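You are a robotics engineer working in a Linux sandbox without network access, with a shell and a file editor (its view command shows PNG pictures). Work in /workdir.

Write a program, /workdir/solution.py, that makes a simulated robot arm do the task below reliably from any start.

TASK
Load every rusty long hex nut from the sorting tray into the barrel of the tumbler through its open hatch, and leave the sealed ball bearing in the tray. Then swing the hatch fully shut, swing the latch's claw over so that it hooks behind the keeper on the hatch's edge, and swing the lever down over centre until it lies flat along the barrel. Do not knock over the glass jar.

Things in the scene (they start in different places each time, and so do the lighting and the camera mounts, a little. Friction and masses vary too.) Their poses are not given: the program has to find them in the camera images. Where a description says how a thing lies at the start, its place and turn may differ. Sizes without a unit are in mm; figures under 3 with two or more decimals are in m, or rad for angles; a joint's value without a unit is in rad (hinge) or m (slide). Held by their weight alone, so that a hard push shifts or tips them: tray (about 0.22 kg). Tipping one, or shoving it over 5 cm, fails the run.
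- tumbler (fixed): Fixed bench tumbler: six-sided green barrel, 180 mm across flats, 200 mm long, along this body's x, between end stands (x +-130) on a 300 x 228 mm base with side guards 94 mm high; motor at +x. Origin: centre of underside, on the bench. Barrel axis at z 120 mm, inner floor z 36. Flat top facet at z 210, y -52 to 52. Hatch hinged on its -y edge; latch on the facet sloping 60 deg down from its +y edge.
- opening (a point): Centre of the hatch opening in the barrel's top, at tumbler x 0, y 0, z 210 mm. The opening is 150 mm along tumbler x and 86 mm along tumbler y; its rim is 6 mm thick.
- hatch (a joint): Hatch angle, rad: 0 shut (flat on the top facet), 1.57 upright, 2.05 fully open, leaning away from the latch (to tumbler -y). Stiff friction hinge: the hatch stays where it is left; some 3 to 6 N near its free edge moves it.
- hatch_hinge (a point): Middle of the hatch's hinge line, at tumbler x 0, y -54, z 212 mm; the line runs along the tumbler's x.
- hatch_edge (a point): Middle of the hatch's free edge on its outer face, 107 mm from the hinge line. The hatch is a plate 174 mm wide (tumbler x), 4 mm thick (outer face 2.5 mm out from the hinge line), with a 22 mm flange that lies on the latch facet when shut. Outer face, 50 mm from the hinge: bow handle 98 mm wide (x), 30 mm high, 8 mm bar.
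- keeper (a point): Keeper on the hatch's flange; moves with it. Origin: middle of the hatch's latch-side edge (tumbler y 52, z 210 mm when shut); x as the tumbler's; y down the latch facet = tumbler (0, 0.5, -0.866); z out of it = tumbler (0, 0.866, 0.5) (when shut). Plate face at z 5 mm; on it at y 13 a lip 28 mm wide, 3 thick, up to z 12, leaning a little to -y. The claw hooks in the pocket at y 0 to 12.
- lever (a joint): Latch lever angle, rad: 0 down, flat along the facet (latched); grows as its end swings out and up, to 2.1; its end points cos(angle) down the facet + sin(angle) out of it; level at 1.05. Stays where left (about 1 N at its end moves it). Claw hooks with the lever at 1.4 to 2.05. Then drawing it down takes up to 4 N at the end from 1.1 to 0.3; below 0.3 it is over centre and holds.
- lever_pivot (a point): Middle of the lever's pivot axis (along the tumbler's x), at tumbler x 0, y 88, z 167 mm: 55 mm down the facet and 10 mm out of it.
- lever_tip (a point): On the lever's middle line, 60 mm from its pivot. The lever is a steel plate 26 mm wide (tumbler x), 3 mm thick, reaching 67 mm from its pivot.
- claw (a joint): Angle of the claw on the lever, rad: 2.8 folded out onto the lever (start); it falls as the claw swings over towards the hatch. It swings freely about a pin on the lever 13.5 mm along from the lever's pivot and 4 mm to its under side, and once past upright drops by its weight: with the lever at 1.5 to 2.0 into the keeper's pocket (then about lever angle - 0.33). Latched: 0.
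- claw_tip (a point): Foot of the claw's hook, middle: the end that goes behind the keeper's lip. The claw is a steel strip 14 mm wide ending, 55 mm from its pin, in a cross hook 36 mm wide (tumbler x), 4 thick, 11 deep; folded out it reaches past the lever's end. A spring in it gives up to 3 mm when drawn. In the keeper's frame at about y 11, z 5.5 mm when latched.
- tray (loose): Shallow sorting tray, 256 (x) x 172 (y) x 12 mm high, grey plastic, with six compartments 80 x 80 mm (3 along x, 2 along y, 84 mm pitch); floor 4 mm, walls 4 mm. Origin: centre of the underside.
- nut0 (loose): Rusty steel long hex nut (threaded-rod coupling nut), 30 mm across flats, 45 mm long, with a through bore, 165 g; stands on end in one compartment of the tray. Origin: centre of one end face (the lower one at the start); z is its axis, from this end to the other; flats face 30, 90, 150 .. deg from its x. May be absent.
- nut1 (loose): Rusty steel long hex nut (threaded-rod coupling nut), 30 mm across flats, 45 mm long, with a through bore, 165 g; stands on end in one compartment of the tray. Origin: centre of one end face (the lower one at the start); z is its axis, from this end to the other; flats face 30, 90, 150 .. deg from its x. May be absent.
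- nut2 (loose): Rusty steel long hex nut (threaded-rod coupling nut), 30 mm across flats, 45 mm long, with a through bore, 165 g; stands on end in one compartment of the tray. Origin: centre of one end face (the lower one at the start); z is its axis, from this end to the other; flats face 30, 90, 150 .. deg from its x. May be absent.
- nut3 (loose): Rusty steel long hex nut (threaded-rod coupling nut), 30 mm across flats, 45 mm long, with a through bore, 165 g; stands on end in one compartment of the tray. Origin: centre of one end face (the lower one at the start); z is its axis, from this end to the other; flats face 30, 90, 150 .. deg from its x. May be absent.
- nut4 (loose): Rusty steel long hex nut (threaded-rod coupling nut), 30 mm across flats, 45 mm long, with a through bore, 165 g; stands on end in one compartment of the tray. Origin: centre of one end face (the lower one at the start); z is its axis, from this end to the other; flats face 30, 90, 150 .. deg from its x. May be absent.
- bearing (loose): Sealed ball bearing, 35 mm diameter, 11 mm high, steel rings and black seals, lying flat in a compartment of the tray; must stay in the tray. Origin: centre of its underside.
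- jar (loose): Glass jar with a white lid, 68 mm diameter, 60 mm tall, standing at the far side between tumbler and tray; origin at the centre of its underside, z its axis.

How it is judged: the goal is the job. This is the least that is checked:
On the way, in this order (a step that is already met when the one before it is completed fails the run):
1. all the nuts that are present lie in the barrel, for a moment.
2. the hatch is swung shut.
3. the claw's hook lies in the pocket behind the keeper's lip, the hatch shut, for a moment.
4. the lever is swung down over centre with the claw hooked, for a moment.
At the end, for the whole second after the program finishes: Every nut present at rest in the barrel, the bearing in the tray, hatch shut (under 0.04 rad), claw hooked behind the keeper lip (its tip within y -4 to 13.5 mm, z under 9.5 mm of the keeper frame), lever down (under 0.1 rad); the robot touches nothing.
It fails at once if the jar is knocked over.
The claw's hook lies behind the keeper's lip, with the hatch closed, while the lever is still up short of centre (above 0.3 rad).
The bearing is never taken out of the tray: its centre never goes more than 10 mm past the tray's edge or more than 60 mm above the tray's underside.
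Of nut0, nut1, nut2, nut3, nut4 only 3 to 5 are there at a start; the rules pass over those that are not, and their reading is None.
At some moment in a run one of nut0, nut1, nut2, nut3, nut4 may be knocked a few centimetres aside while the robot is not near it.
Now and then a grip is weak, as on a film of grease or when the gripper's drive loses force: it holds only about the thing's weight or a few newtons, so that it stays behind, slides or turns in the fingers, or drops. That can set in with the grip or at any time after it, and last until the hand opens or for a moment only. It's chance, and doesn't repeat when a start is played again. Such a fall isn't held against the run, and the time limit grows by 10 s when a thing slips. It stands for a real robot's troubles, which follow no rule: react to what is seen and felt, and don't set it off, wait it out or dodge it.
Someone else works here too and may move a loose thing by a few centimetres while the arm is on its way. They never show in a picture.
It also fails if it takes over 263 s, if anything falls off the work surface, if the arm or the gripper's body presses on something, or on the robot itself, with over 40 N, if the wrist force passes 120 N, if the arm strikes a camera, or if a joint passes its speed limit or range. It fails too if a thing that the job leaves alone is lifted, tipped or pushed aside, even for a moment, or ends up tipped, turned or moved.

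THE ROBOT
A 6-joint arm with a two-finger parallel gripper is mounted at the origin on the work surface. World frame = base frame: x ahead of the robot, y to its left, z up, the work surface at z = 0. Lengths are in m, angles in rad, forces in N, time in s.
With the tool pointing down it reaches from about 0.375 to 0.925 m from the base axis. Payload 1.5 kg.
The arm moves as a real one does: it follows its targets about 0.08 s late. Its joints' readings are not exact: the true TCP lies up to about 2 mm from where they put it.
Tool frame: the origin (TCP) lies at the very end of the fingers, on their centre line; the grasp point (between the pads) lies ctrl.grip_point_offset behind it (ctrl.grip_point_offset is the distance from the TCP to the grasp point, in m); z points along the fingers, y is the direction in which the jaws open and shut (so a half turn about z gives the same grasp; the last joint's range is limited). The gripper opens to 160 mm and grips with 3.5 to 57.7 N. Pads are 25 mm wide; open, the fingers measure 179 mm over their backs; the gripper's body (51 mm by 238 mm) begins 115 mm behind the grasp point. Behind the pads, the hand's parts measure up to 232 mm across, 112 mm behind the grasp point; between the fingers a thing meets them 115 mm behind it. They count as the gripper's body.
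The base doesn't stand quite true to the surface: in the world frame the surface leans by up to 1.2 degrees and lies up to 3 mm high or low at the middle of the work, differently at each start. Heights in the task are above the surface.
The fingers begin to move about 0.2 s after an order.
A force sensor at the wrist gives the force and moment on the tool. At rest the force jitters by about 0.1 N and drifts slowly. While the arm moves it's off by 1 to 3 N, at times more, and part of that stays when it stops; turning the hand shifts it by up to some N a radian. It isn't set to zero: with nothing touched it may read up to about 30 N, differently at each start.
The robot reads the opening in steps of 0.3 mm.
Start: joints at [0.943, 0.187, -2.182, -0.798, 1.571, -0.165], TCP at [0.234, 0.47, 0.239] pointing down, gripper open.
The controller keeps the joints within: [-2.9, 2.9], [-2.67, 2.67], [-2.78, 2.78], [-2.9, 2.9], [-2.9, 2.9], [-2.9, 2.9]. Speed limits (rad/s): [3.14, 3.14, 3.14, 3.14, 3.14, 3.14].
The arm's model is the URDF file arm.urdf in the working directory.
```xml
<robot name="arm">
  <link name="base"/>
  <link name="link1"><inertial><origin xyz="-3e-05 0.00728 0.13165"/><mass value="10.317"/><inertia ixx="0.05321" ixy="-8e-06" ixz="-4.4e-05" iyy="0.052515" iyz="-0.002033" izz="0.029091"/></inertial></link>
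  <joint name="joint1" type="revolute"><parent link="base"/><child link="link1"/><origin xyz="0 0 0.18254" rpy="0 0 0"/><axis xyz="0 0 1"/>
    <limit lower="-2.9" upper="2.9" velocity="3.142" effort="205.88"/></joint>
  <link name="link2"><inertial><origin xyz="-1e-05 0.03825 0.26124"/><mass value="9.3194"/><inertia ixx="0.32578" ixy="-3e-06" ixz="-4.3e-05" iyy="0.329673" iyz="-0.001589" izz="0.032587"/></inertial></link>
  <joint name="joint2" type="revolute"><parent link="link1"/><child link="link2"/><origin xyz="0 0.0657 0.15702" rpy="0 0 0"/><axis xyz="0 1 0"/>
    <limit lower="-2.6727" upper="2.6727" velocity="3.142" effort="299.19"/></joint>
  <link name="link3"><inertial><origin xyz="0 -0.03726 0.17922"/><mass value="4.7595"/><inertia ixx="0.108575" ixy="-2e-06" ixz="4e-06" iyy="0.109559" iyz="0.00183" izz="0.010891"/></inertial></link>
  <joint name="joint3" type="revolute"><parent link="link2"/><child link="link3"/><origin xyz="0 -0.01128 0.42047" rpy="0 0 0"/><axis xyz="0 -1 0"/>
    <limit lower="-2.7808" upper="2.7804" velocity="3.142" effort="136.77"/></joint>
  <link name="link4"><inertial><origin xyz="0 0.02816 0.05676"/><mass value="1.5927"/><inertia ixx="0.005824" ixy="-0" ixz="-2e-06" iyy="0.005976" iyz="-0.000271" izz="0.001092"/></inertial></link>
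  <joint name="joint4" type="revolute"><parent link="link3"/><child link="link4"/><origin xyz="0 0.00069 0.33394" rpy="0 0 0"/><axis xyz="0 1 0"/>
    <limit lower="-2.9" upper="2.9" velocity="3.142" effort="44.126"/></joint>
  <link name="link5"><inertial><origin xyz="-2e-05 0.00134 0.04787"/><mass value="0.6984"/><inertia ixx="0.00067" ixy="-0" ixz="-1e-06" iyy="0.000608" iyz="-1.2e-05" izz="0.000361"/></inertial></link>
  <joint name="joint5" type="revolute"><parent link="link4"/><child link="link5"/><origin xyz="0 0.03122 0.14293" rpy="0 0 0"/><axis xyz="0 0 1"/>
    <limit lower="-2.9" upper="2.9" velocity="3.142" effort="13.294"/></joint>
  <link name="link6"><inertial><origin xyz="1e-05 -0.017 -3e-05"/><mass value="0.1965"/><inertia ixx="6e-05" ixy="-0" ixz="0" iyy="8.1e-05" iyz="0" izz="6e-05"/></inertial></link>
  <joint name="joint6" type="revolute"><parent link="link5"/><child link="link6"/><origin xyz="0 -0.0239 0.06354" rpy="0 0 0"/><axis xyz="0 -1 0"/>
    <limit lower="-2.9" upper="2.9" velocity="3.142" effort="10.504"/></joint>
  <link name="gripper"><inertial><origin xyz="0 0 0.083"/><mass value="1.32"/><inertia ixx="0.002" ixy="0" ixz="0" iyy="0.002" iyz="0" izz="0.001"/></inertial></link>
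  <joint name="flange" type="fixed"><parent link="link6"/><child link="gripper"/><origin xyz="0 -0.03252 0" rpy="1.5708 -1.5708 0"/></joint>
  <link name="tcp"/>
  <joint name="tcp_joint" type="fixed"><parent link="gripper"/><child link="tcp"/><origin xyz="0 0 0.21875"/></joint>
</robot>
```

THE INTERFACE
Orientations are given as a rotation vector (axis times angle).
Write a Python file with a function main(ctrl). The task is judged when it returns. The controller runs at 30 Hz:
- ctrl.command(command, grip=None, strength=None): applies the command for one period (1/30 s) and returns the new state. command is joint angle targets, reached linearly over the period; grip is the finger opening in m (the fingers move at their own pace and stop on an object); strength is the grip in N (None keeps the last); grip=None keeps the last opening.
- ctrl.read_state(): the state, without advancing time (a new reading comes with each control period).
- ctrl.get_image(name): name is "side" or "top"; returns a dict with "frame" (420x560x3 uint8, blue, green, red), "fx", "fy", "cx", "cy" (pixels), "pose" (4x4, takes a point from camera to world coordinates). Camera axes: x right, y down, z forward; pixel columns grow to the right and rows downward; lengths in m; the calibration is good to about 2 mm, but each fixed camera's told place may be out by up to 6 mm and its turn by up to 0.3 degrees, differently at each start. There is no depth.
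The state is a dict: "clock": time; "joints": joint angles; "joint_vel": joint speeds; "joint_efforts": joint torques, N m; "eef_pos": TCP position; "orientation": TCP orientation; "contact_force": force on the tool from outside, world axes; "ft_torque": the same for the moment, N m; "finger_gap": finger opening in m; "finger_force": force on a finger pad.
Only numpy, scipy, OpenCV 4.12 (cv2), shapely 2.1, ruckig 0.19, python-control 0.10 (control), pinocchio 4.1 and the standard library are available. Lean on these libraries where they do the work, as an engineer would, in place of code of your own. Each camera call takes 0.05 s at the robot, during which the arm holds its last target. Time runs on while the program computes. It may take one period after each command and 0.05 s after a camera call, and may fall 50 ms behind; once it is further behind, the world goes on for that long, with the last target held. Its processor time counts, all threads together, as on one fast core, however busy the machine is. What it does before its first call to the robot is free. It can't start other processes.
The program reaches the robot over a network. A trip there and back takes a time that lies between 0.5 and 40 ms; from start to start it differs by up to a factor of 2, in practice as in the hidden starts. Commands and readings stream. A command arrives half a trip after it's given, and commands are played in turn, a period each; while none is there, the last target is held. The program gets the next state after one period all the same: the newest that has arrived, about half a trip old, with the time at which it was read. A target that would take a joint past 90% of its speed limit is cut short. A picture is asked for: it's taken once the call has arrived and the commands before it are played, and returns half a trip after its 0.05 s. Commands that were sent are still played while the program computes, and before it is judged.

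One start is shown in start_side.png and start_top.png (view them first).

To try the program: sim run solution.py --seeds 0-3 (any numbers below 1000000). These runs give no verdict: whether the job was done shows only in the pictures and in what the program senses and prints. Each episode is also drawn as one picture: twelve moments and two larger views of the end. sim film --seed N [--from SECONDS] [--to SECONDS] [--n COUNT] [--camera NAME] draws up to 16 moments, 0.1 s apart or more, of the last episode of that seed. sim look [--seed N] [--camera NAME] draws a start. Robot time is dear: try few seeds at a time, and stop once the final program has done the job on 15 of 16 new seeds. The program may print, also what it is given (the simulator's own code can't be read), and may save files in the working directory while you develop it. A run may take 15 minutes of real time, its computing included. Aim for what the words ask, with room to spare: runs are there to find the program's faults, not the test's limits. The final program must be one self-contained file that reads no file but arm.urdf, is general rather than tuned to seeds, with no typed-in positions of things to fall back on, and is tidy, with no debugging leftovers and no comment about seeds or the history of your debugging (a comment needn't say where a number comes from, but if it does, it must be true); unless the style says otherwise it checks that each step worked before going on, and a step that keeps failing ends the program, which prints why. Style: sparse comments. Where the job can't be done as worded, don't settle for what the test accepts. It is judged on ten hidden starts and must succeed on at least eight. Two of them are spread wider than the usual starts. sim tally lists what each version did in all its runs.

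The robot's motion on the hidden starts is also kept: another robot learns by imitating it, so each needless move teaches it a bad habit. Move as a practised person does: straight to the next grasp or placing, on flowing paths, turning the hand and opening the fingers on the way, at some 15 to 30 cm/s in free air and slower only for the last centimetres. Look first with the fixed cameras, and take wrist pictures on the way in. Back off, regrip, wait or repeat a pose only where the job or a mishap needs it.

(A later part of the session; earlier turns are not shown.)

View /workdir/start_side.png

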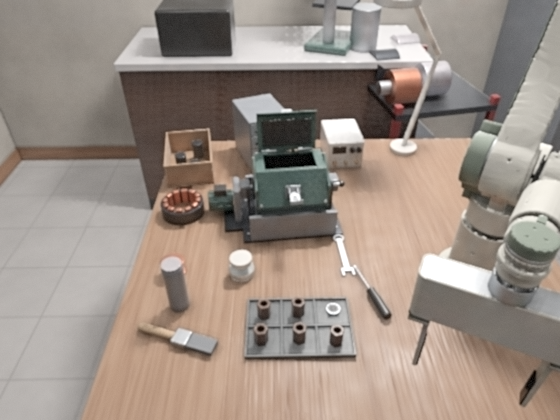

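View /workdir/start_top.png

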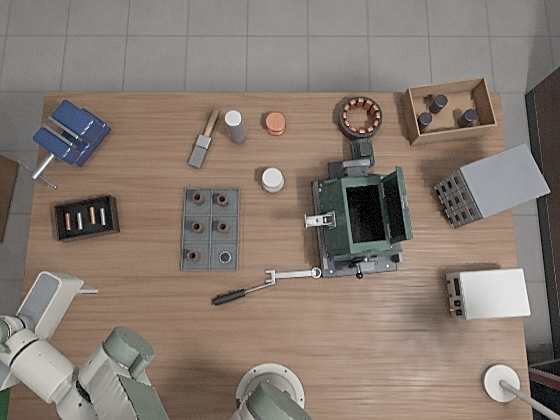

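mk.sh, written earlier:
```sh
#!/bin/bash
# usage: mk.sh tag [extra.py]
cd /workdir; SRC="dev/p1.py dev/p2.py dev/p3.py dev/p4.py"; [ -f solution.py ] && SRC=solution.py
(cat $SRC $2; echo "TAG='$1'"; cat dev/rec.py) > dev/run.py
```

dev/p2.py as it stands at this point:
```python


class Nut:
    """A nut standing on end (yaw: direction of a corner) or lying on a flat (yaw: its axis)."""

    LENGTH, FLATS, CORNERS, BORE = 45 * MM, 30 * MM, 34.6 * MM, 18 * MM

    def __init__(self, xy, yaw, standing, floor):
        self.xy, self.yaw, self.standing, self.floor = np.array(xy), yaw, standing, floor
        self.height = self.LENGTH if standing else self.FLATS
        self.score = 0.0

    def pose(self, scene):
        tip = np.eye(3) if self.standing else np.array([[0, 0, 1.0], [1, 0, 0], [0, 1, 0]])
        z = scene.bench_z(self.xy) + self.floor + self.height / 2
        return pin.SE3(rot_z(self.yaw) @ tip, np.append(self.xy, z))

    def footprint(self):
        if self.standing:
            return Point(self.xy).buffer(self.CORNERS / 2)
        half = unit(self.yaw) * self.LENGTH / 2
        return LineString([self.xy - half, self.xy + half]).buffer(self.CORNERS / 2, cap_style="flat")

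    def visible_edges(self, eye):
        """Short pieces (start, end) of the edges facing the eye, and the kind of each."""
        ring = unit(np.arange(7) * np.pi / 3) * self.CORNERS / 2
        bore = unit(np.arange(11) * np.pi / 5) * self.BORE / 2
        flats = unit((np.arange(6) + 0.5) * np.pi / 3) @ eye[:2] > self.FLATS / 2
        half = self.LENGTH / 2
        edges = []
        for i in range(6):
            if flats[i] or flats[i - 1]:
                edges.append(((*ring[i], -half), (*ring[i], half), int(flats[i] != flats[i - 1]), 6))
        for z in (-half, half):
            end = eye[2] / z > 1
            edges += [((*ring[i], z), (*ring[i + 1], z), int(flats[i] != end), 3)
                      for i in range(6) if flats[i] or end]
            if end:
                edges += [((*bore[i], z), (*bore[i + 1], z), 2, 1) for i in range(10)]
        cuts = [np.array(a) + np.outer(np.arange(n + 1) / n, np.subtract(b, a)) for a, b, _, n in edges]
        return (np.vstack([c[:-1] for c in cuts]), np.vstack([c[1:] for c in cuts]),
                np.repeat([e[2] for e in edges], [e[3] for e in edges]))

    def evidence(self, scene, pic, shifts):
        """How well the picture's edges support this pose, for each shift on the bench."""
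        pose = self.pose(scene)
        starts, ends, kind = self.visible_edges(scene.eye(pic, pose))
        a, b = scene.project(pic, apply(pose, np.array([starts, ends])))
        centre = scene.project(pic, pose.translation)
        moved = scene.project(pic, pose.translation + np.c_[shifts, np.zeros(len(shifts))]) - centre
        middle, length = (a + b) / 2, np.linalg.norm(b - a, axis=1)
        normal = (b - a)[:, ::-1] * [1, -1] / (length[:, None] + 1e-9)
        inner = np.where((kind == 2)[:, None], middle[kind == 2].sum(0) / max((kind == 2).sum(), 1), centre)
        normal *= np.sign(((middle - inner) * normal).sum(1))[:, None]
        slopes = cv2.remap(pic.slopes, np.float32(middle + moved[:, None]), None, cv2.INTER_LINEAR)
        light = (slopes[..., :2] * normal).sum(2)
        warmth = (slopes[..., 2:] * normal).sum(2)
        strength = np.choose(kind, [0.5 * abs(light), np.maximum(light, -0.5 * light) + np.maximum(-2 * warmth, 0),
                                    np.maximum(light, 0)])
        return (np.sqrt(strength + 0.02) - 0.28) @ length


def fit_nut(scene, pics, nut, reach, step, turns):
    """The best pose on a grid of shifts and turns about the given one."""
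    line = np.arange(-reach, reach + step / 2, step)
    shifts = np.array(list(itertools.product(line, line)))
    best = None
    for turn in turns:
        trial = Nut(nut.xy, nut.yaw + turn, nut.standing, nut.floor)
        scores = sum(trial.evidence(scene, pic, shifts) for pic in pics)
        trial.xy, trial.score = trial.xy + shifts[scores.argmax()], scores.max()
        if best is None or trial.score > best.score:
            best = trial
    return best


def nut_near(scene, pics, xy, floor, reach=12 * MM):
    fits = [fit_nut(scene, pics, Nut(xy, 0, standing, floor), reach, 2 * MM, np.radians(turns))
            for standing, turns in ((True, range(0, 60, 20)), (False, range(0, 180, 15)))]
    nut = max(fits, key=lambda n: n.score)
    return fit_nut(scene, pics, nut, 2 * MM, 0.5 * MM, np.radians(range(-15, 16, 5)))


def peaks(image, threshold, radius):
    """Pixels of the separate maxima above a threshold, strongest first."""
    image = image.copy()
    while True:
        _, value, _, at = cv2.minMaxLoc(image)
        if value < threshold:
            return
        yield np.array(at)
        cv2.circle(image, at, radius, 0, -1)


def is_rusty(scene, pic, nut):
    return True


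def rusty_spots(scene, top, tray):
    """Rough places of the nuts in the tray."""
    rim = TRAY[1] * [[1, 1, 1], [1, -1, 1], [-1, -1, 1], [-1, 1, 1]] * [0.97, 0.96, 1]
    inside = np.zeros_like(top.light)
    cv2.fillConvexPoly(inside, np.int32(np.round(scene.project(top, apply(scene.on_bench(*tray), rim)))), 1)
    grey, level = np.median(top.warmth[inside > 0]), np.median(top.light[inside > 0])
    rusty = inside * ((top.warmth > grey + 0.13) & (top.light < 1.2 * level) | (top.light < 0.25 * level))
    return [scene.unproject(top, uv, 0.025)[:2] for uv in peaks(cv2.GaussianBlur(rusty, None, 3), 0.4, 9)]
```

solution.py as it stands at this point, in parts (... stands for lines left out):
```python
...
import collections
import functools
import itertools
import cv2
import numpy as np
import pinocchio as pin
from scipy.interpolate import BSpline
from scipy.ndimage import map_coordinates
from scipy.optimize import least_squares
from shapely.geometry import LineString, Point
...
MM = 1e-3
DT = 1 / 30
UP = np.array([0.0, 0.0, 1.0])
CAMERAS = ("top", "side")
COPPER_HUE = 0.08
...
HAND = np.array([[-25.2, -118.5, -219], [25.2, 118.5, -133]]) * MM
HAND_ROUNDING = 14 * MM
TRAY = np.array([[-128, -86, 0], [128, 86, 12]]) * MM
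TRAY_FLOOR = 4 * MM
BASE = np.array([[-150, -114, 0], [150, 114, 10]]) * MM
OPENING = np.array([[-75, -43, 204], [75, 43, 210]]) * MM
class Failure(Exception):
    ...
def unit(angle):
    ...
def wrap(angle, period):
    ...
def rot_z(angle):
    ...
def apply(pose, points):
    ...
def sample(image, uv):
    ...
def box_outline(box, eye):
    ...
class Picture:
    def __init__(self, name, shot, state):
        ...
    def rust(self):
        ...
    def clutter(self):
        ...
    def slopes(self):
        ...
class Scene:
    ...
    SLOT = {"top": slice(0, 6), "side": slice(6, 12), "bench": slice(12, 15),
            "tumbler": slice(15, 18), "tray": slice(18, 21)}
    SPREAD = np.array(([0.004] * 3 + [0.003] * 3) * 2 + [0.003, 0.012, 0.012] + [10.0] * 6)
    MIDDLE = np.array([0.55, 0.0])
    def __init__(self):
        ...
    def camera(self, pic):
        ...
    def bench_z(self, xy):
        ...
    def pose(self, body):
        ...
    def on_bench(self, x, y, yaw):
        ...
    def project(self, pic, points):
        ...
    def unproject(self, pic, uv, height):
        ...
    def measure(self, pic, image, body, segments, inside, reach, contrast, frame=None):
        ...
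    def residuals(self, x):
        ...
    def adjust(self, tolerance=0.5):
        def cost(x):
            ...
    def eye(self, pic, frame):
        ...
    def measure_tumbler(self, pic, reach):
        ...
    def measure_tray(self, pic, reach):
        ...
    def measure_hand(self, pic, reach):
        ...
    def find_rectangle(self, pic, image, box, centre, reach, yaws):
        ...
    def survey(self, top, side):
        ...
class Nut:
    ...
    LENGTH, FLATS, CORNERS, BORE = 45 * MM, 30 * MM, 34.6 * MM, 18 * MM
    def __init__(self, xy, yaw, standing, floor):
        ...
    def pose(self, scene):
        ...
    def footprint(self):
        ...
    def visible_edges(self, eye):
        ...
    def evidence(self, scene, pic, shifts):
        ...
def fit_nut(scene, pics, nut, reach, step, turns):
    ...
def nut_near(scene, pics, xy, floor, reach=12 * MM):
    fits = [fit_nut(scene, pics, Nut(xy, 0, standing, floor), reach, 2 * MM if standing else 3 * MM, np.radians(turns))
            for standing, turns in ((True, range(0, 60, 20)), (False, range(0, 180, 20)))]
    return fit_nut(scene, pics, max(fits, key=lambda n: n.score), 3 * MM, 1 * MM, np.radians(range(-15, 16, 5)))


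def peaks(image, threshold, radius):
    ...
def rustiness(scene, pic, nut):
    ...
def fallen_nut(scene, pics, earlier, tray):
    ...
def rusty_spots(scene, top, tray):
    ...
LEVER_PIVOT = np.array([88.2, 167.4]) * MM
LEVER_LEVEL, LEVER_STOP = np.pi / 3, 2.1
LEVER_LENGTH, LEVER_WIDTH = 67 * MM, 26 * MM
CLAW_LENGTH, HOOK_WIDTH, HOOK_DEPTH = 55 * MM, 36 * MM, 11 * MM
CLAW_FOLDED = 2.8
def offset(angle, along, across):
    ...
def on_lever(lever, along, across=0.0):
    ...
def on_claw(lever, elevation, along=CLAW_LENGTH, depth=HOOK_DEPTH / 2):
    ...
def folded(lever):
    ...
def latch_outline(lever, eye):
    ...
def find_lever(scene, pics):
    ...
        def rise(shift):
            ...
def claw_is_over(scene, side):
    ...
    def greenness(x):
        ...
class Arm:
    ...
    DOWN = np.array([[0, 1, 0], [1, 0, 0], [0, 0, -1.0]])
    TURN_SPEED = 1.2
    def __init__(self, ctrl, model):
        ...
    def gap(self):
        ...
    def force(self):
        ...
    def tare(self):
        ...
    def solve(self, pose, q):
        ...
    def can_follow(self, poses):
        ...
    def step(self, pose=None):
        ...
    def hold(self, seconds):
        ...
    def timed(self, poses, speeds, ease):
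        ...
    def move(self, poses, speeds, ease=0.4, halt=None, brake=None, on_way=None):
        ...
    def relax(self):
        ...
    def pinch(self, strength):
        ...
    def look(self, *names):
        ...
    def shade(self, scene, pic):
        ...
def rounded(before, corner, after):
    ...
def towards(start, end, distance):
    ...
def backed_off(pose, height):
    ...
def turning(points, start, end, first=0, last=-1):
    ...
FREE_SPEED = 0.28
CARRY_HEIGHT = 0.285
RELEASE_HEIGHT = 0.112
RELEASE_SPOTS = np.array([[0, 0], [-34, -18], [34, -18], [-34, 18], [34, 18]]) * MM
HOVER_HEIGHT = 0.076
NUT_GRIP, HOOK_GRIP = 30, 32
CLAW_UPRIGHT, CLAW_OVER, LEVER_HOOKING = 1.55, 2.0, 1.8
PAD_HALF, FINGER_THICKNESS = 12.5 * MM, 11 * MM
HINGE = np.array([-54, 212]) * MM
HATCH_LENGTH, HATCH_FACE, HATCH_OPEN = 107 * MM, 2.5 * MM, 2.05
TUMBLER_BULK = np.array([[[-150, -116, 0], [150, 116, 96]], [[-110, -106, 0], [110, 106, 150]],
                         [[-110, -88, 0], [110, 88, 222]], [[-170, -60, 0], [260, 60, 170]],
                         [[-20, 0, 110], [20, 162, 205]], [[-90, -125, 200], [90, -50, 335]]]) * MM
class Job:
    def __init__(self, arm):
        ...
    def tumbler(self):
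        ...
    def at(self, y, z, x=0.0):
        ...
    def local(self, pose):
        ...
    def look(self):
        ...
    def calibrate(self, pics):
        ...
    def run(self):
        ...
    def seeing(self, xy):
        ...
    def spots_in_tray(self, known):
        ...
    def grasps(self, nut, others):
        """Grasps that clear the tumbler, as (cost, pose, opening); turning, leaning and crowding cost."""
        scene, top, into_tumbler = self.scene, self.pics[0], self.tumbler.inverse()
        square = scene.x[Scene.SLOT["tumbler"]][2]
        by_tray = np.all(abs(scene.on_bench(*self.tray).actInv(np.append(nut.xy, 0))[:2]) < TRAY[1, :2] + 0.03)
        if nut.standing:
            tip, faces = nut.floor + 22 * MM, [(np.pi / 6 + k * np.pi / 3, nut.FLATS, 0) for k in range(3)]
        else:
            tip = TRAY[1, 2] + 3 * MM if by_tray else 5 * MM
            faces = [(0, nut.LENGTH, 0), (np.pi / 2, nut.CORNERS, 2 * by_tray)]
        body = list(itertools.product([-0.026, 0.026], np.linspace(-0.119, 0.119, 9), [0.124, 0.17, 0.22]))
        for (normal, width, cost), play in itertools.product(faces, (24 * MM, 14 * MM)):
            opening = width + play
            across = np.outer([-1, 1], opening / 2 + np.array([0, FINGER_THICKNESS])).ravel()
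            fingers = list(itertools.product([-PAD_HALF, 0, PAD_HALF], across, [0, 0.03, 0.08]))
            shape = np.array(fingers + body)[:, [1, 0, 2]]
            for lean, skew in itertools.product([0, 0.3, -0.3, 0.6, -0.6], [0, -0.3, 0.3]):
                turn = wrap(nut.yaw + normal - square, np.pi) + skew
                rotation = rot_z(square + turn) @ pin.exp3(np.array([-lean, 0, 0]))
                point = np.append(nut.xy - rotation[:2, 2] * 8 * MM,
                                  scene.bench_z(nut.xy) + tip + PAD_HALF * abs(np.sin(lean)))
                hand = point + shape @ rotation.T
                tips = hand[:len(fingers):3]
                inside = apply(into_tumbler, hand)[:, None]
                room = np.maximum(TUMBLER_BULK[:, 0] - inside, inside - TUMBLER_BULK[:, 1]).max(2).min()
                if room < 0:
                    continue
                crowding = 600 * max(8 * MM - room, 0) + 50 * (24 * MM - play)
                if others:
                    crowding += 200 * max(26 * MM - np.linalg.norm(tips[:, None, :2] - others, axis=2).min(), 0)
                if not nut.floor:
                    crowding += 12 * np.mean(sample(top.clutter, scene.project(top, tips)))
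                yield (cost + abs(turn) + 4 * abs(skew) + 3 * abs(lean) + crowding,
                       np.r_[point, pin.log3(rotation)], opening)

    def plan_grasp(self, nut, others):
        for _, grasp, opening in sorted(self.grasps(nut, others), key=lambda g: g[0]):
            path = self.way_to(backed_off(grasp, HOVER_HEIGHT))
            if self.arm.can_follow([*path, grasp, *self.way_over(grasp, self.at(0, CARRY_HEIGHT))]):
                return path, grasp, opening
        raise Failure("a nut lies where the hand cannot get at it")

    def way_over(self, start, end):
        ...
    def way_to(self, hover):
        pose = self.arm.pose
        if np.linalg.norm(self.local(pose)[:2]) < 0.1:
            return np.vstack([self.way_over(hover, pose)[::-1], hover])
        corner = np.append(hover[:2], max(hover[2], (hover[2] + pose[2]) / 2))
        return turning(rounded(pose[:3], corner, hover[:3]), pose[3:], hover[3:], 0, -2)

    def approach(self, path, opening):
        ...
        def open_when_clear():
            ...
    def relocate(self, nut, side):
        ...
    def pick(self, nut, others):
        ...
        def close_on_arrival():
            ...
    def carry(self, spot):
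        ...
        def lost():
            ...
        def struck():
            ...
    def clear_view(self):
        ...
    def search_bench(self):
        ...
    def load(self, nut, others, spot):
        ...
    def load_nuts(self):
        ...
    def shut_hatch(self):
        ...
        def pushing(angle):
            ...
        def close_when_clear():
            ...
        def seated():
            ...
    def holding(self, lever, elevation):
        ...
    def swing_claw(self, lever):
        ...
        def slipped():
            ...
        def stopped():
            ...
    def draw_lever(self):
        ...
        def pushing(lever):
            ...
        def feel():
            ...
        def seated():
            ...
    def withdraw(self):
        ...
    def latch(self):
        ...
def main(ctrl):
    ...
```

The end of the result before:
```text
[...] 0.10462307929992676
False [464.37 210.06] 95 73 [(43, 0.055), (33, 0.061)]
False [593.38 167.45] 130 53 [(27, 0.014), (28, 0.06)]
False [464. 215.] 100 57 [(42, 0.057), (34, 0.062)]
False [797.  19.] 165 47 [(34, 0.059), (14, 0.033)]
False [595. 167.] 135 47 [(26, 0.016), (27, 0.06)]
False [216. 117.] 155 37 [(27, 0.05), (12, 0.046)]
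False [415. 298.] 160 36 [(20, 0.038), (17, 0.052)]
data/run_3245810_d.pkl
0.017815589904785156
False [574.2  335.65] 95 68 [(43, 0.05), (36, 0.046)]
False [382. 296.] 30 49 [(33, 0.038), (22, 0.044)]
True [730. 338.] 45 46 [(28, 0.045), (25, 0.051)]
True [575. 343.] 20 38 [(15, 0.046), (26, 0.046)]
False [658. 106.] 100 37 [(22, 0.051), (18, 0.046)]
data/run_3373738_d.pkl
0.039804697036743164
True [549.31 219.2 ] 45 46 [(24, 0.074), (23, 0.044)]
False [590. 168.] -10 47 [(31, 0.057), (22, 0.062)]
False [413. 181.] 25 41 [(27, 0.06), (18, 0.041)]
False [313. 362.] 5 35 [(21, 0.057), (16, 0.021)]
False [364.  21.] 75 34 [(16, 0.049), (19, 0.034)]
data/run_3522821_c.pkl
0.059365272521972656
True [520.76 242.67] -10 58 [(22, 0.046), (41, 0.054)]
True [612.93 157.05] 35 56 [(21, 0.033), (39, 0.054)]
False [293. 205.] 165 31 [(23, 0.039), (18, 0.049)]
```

```bash
cd /workdir; python - <<'E'
exec(open('dev/ed.py').read())
rep("""    return fit_nut(scene, pics, max(fits, key=lambda n: n.score), 3 * MM, 1 * MM, np.radians(range(-15, 16, 5)))
""","""    nut = max(fits, key=lambda n: n.score)
    for _ in range(1 if nut.standing else 2):
        nut = fit_nut(scene, pics, nut, 3 * MM, 1 * MM, np.radians(range(-15, 16, 5)))
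    return nut
""")
rep("[0.124, 0.17, 0.22]","np.linspace(0.124, 0.34, 5)")
rep("max(hover[2], (hover[2] + pose[2]) / 2)","max(hover[2], pose[2])")
rep("""        for _, grasp, opening in sorted(self.grasps(nut, others), key=lambda g: g[0]):""","""        behind_hatch = self.local(np.append(nut.xy, 0))[1] < -0.02
        for _, grasp, opening in [] if behind_hatch else sorted(self.grasps(nut, others), key=lambda g: g[0]):""")
save()
E
(cat dev/drop.py; echo "DROPS=[('y',.2),None,('z',.028),None,('y',.05)]") > dev/x.py; dev/mk.sh e dev/x.py; time sim run dev/run.py --seeds 10-12
```

```text
seed 10: ran (58.13 s, 1.21 s of it while the program computed)
  peaks (forces smoothed over 0.04 s; joint_speed as a share of its limit): {'wrist_N': 23.45, 'joint_speed': 0.32}; upsets: ['nut2 knocked at 15.7 s']
  printed:
    reloc True 43 30 29 [0. 2.] [0. 0.]
    gap 0.030008
    DROP ('y', 0.2) [-0.077  0.194  0.278]
    A nut slipped from the fingers.
    reloc True 29 12 15 [0. 4.] [0. 0.]
    gap 0.030349
    reloc True 38 24 24 [0. 2.] [0. 0.]
    gap 0.03069
    DROP ('z', 0.028) [-0.149  0.37   0.028]
    A nut slipped from the fingers.
    reloc True 36 22 21 [0. 2.] [0. 0.]
    gap 0.030349
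    reloc True 38 20 20 [0. 4.] [0. 0.]
    gap 0.030008
    DROP ('y', 0.05) [0.006 0.048 0.277]
    cand [0.526 0.106] 0.05058435 False 25.208876941196188 [np.float32(0.044381328), np.float32(0.029212227)]
    reloc False 25 7 9 [2. 2.] [0. 0.]
    gap 0.033417999999999996
    hatch short 0.00047714820932742924
    lever 1.1
    hook gap 0.035464 [ 0.00000000e+00  3.46944695e-18 -2.77555756e-17]
    stop [-0.8  0.7  2.7] [  7.2  -0.2 -16.6] 0.035464
    lever down True -0.0016408471993244592 0.13197859218448188 first 2.125406479322113
    green 0.013787368 0.14344081 0.13405655
    The nuts are loaded and the hatch is latched.
    data/run_3513144_e.pkl
seed 11: ran (49.87 s, 1.25 s of it while the program computed)
  peaks (forces smoothed over 0.04 s; joint_speed as a share of its limit): {'wrist_N': 25.6, 'joint_speed': 0.43}; upsets: ['nut3 knocked at 22.5 s']
  printed:
    reloc True 51 30 30 [0. 2.] [0. 0.]
    gap 0.031372
    DROP ('y', 0.2) [-0.056  0.199  0.273]
    A nut slipped from the fingers.
    reloc True 46 25 28 [0. 2.] [0. 2.]
    gap 0.032395
    reloc True 52 29 29 [0. 2.] [0. 2.]
    gap 0.031031
    DROP ('z', 0.028) [-0.012  0.386  0.028]
    A nut slipped from the fingers.
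    reloc True 50 27 28 [0. 4.] [0. 0.]
    gap 0.030008
    cand [0.61  0.034] 0.07942601 False 41.79847831048525 [np.float32(0.05480542), np.float32(0.050475538)]
    cand [0.582 0.018] 0.03929598 False 20.359386663322876 [np.float32(0.054918), np.float32(0.049214847)]
    reloc False 42 17 18 [0. 6.] [0. 0.]
    gap 0.048763
    DROP ('y', 0.05) [0.012 0.05  0.277]
    hatch short 6.797312159386674e-06
    lever 0.675
    hook gap 0.035464 [0. 0. 0.]
    stop [-0.6  1.1  2. ] [  8.9  -0.2 -15.2] 0.035464
    lever down True -0.0008969162470279794 0.10483863020686791 first 2.1299097798844815
    green -0.030473799 0.128114 0.11296283
    The nuts are loaded and the hatch is latched.
    data/run_2926043_e.pkl
seed 12: ran (55.88 s, 1.21 s of it while the program computed)
  peaks (forces smoothed over 0.04 s; joint_speed as a share of its limit): {'wrist_N': 27.01, 'joint_speed': 0.41}; upsets: ['nut0 knocked at 14.6 s']
  printed:
    reloc True 66 45 43 [0. 0.] [0. 0.]
    gap 0.031713
    DROP ('y', 0.2) [-0.034  0.2    0.279]
    A nut slipped from the fingers.
    reloc True 56 34 33 [0. 0.] [0. 2.]
    gap 0.032395
    reloc True 65 40 40 [0. 0.] [0. 0.]
    gap 0.031031
    DROP ('z', 0.028) [-0.001  0.398  0.028]
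    A nut slipped from the fingers.
    reloc True 68 41 41 [0. 2.] [ 0. -2.]
    gap 0.031031
    cand [0.386 0.146] 0.08057145 False 46.55516869531733 [np.float32(0.057291534), np.float32(0.048507087)]
    cand [0.37  0.118] 0.05926203 False 46.632471009472624 [np.float32(0.057291534), np.float32(0.048507087)]
    reloc False 47 24 24 [0. 0.] [-2.  0.]
    gap 0.032395
    DROP ('y', 0.05) [0.005 0.043 0.275]
    hatch short 0.0018537830971923374
    lever 0.17500000000000002
    hook gap 0.035123 [1.11022302e-16 0.00000000e+00 1.38777878e-17]
    stop [-0.5 -0.7  7.9] [-4.2  1.8 -5.5] 0.035464
    lever 2.1
    hook gap 0.035123 [-8.10416377e-05 -7.83481253e-06 -1.95341095e-07]
    stop [-1.4  2.4  0.4] [  8.3   2.  -16.7] 0.035123
    lever down True 7.268463280295063e-05 0.12054585526495736 first 2.082387913045231
    green 0.005947928 0.17307945 0.16020322
    The nuts are loaded and the hatch is latched.
    data/run_2981986_e.pkl
seed 10 drawn, picture: /workdir/pics/film_39_10.png
seed 11 drawn, picture: /workdir/pics/film_39_11.png
seed 12 drawn, picture: /workdir/pics/film_39_12.png
3 run

real	1m20.834s
user	0m0.027s
sys	0m0.008s
```

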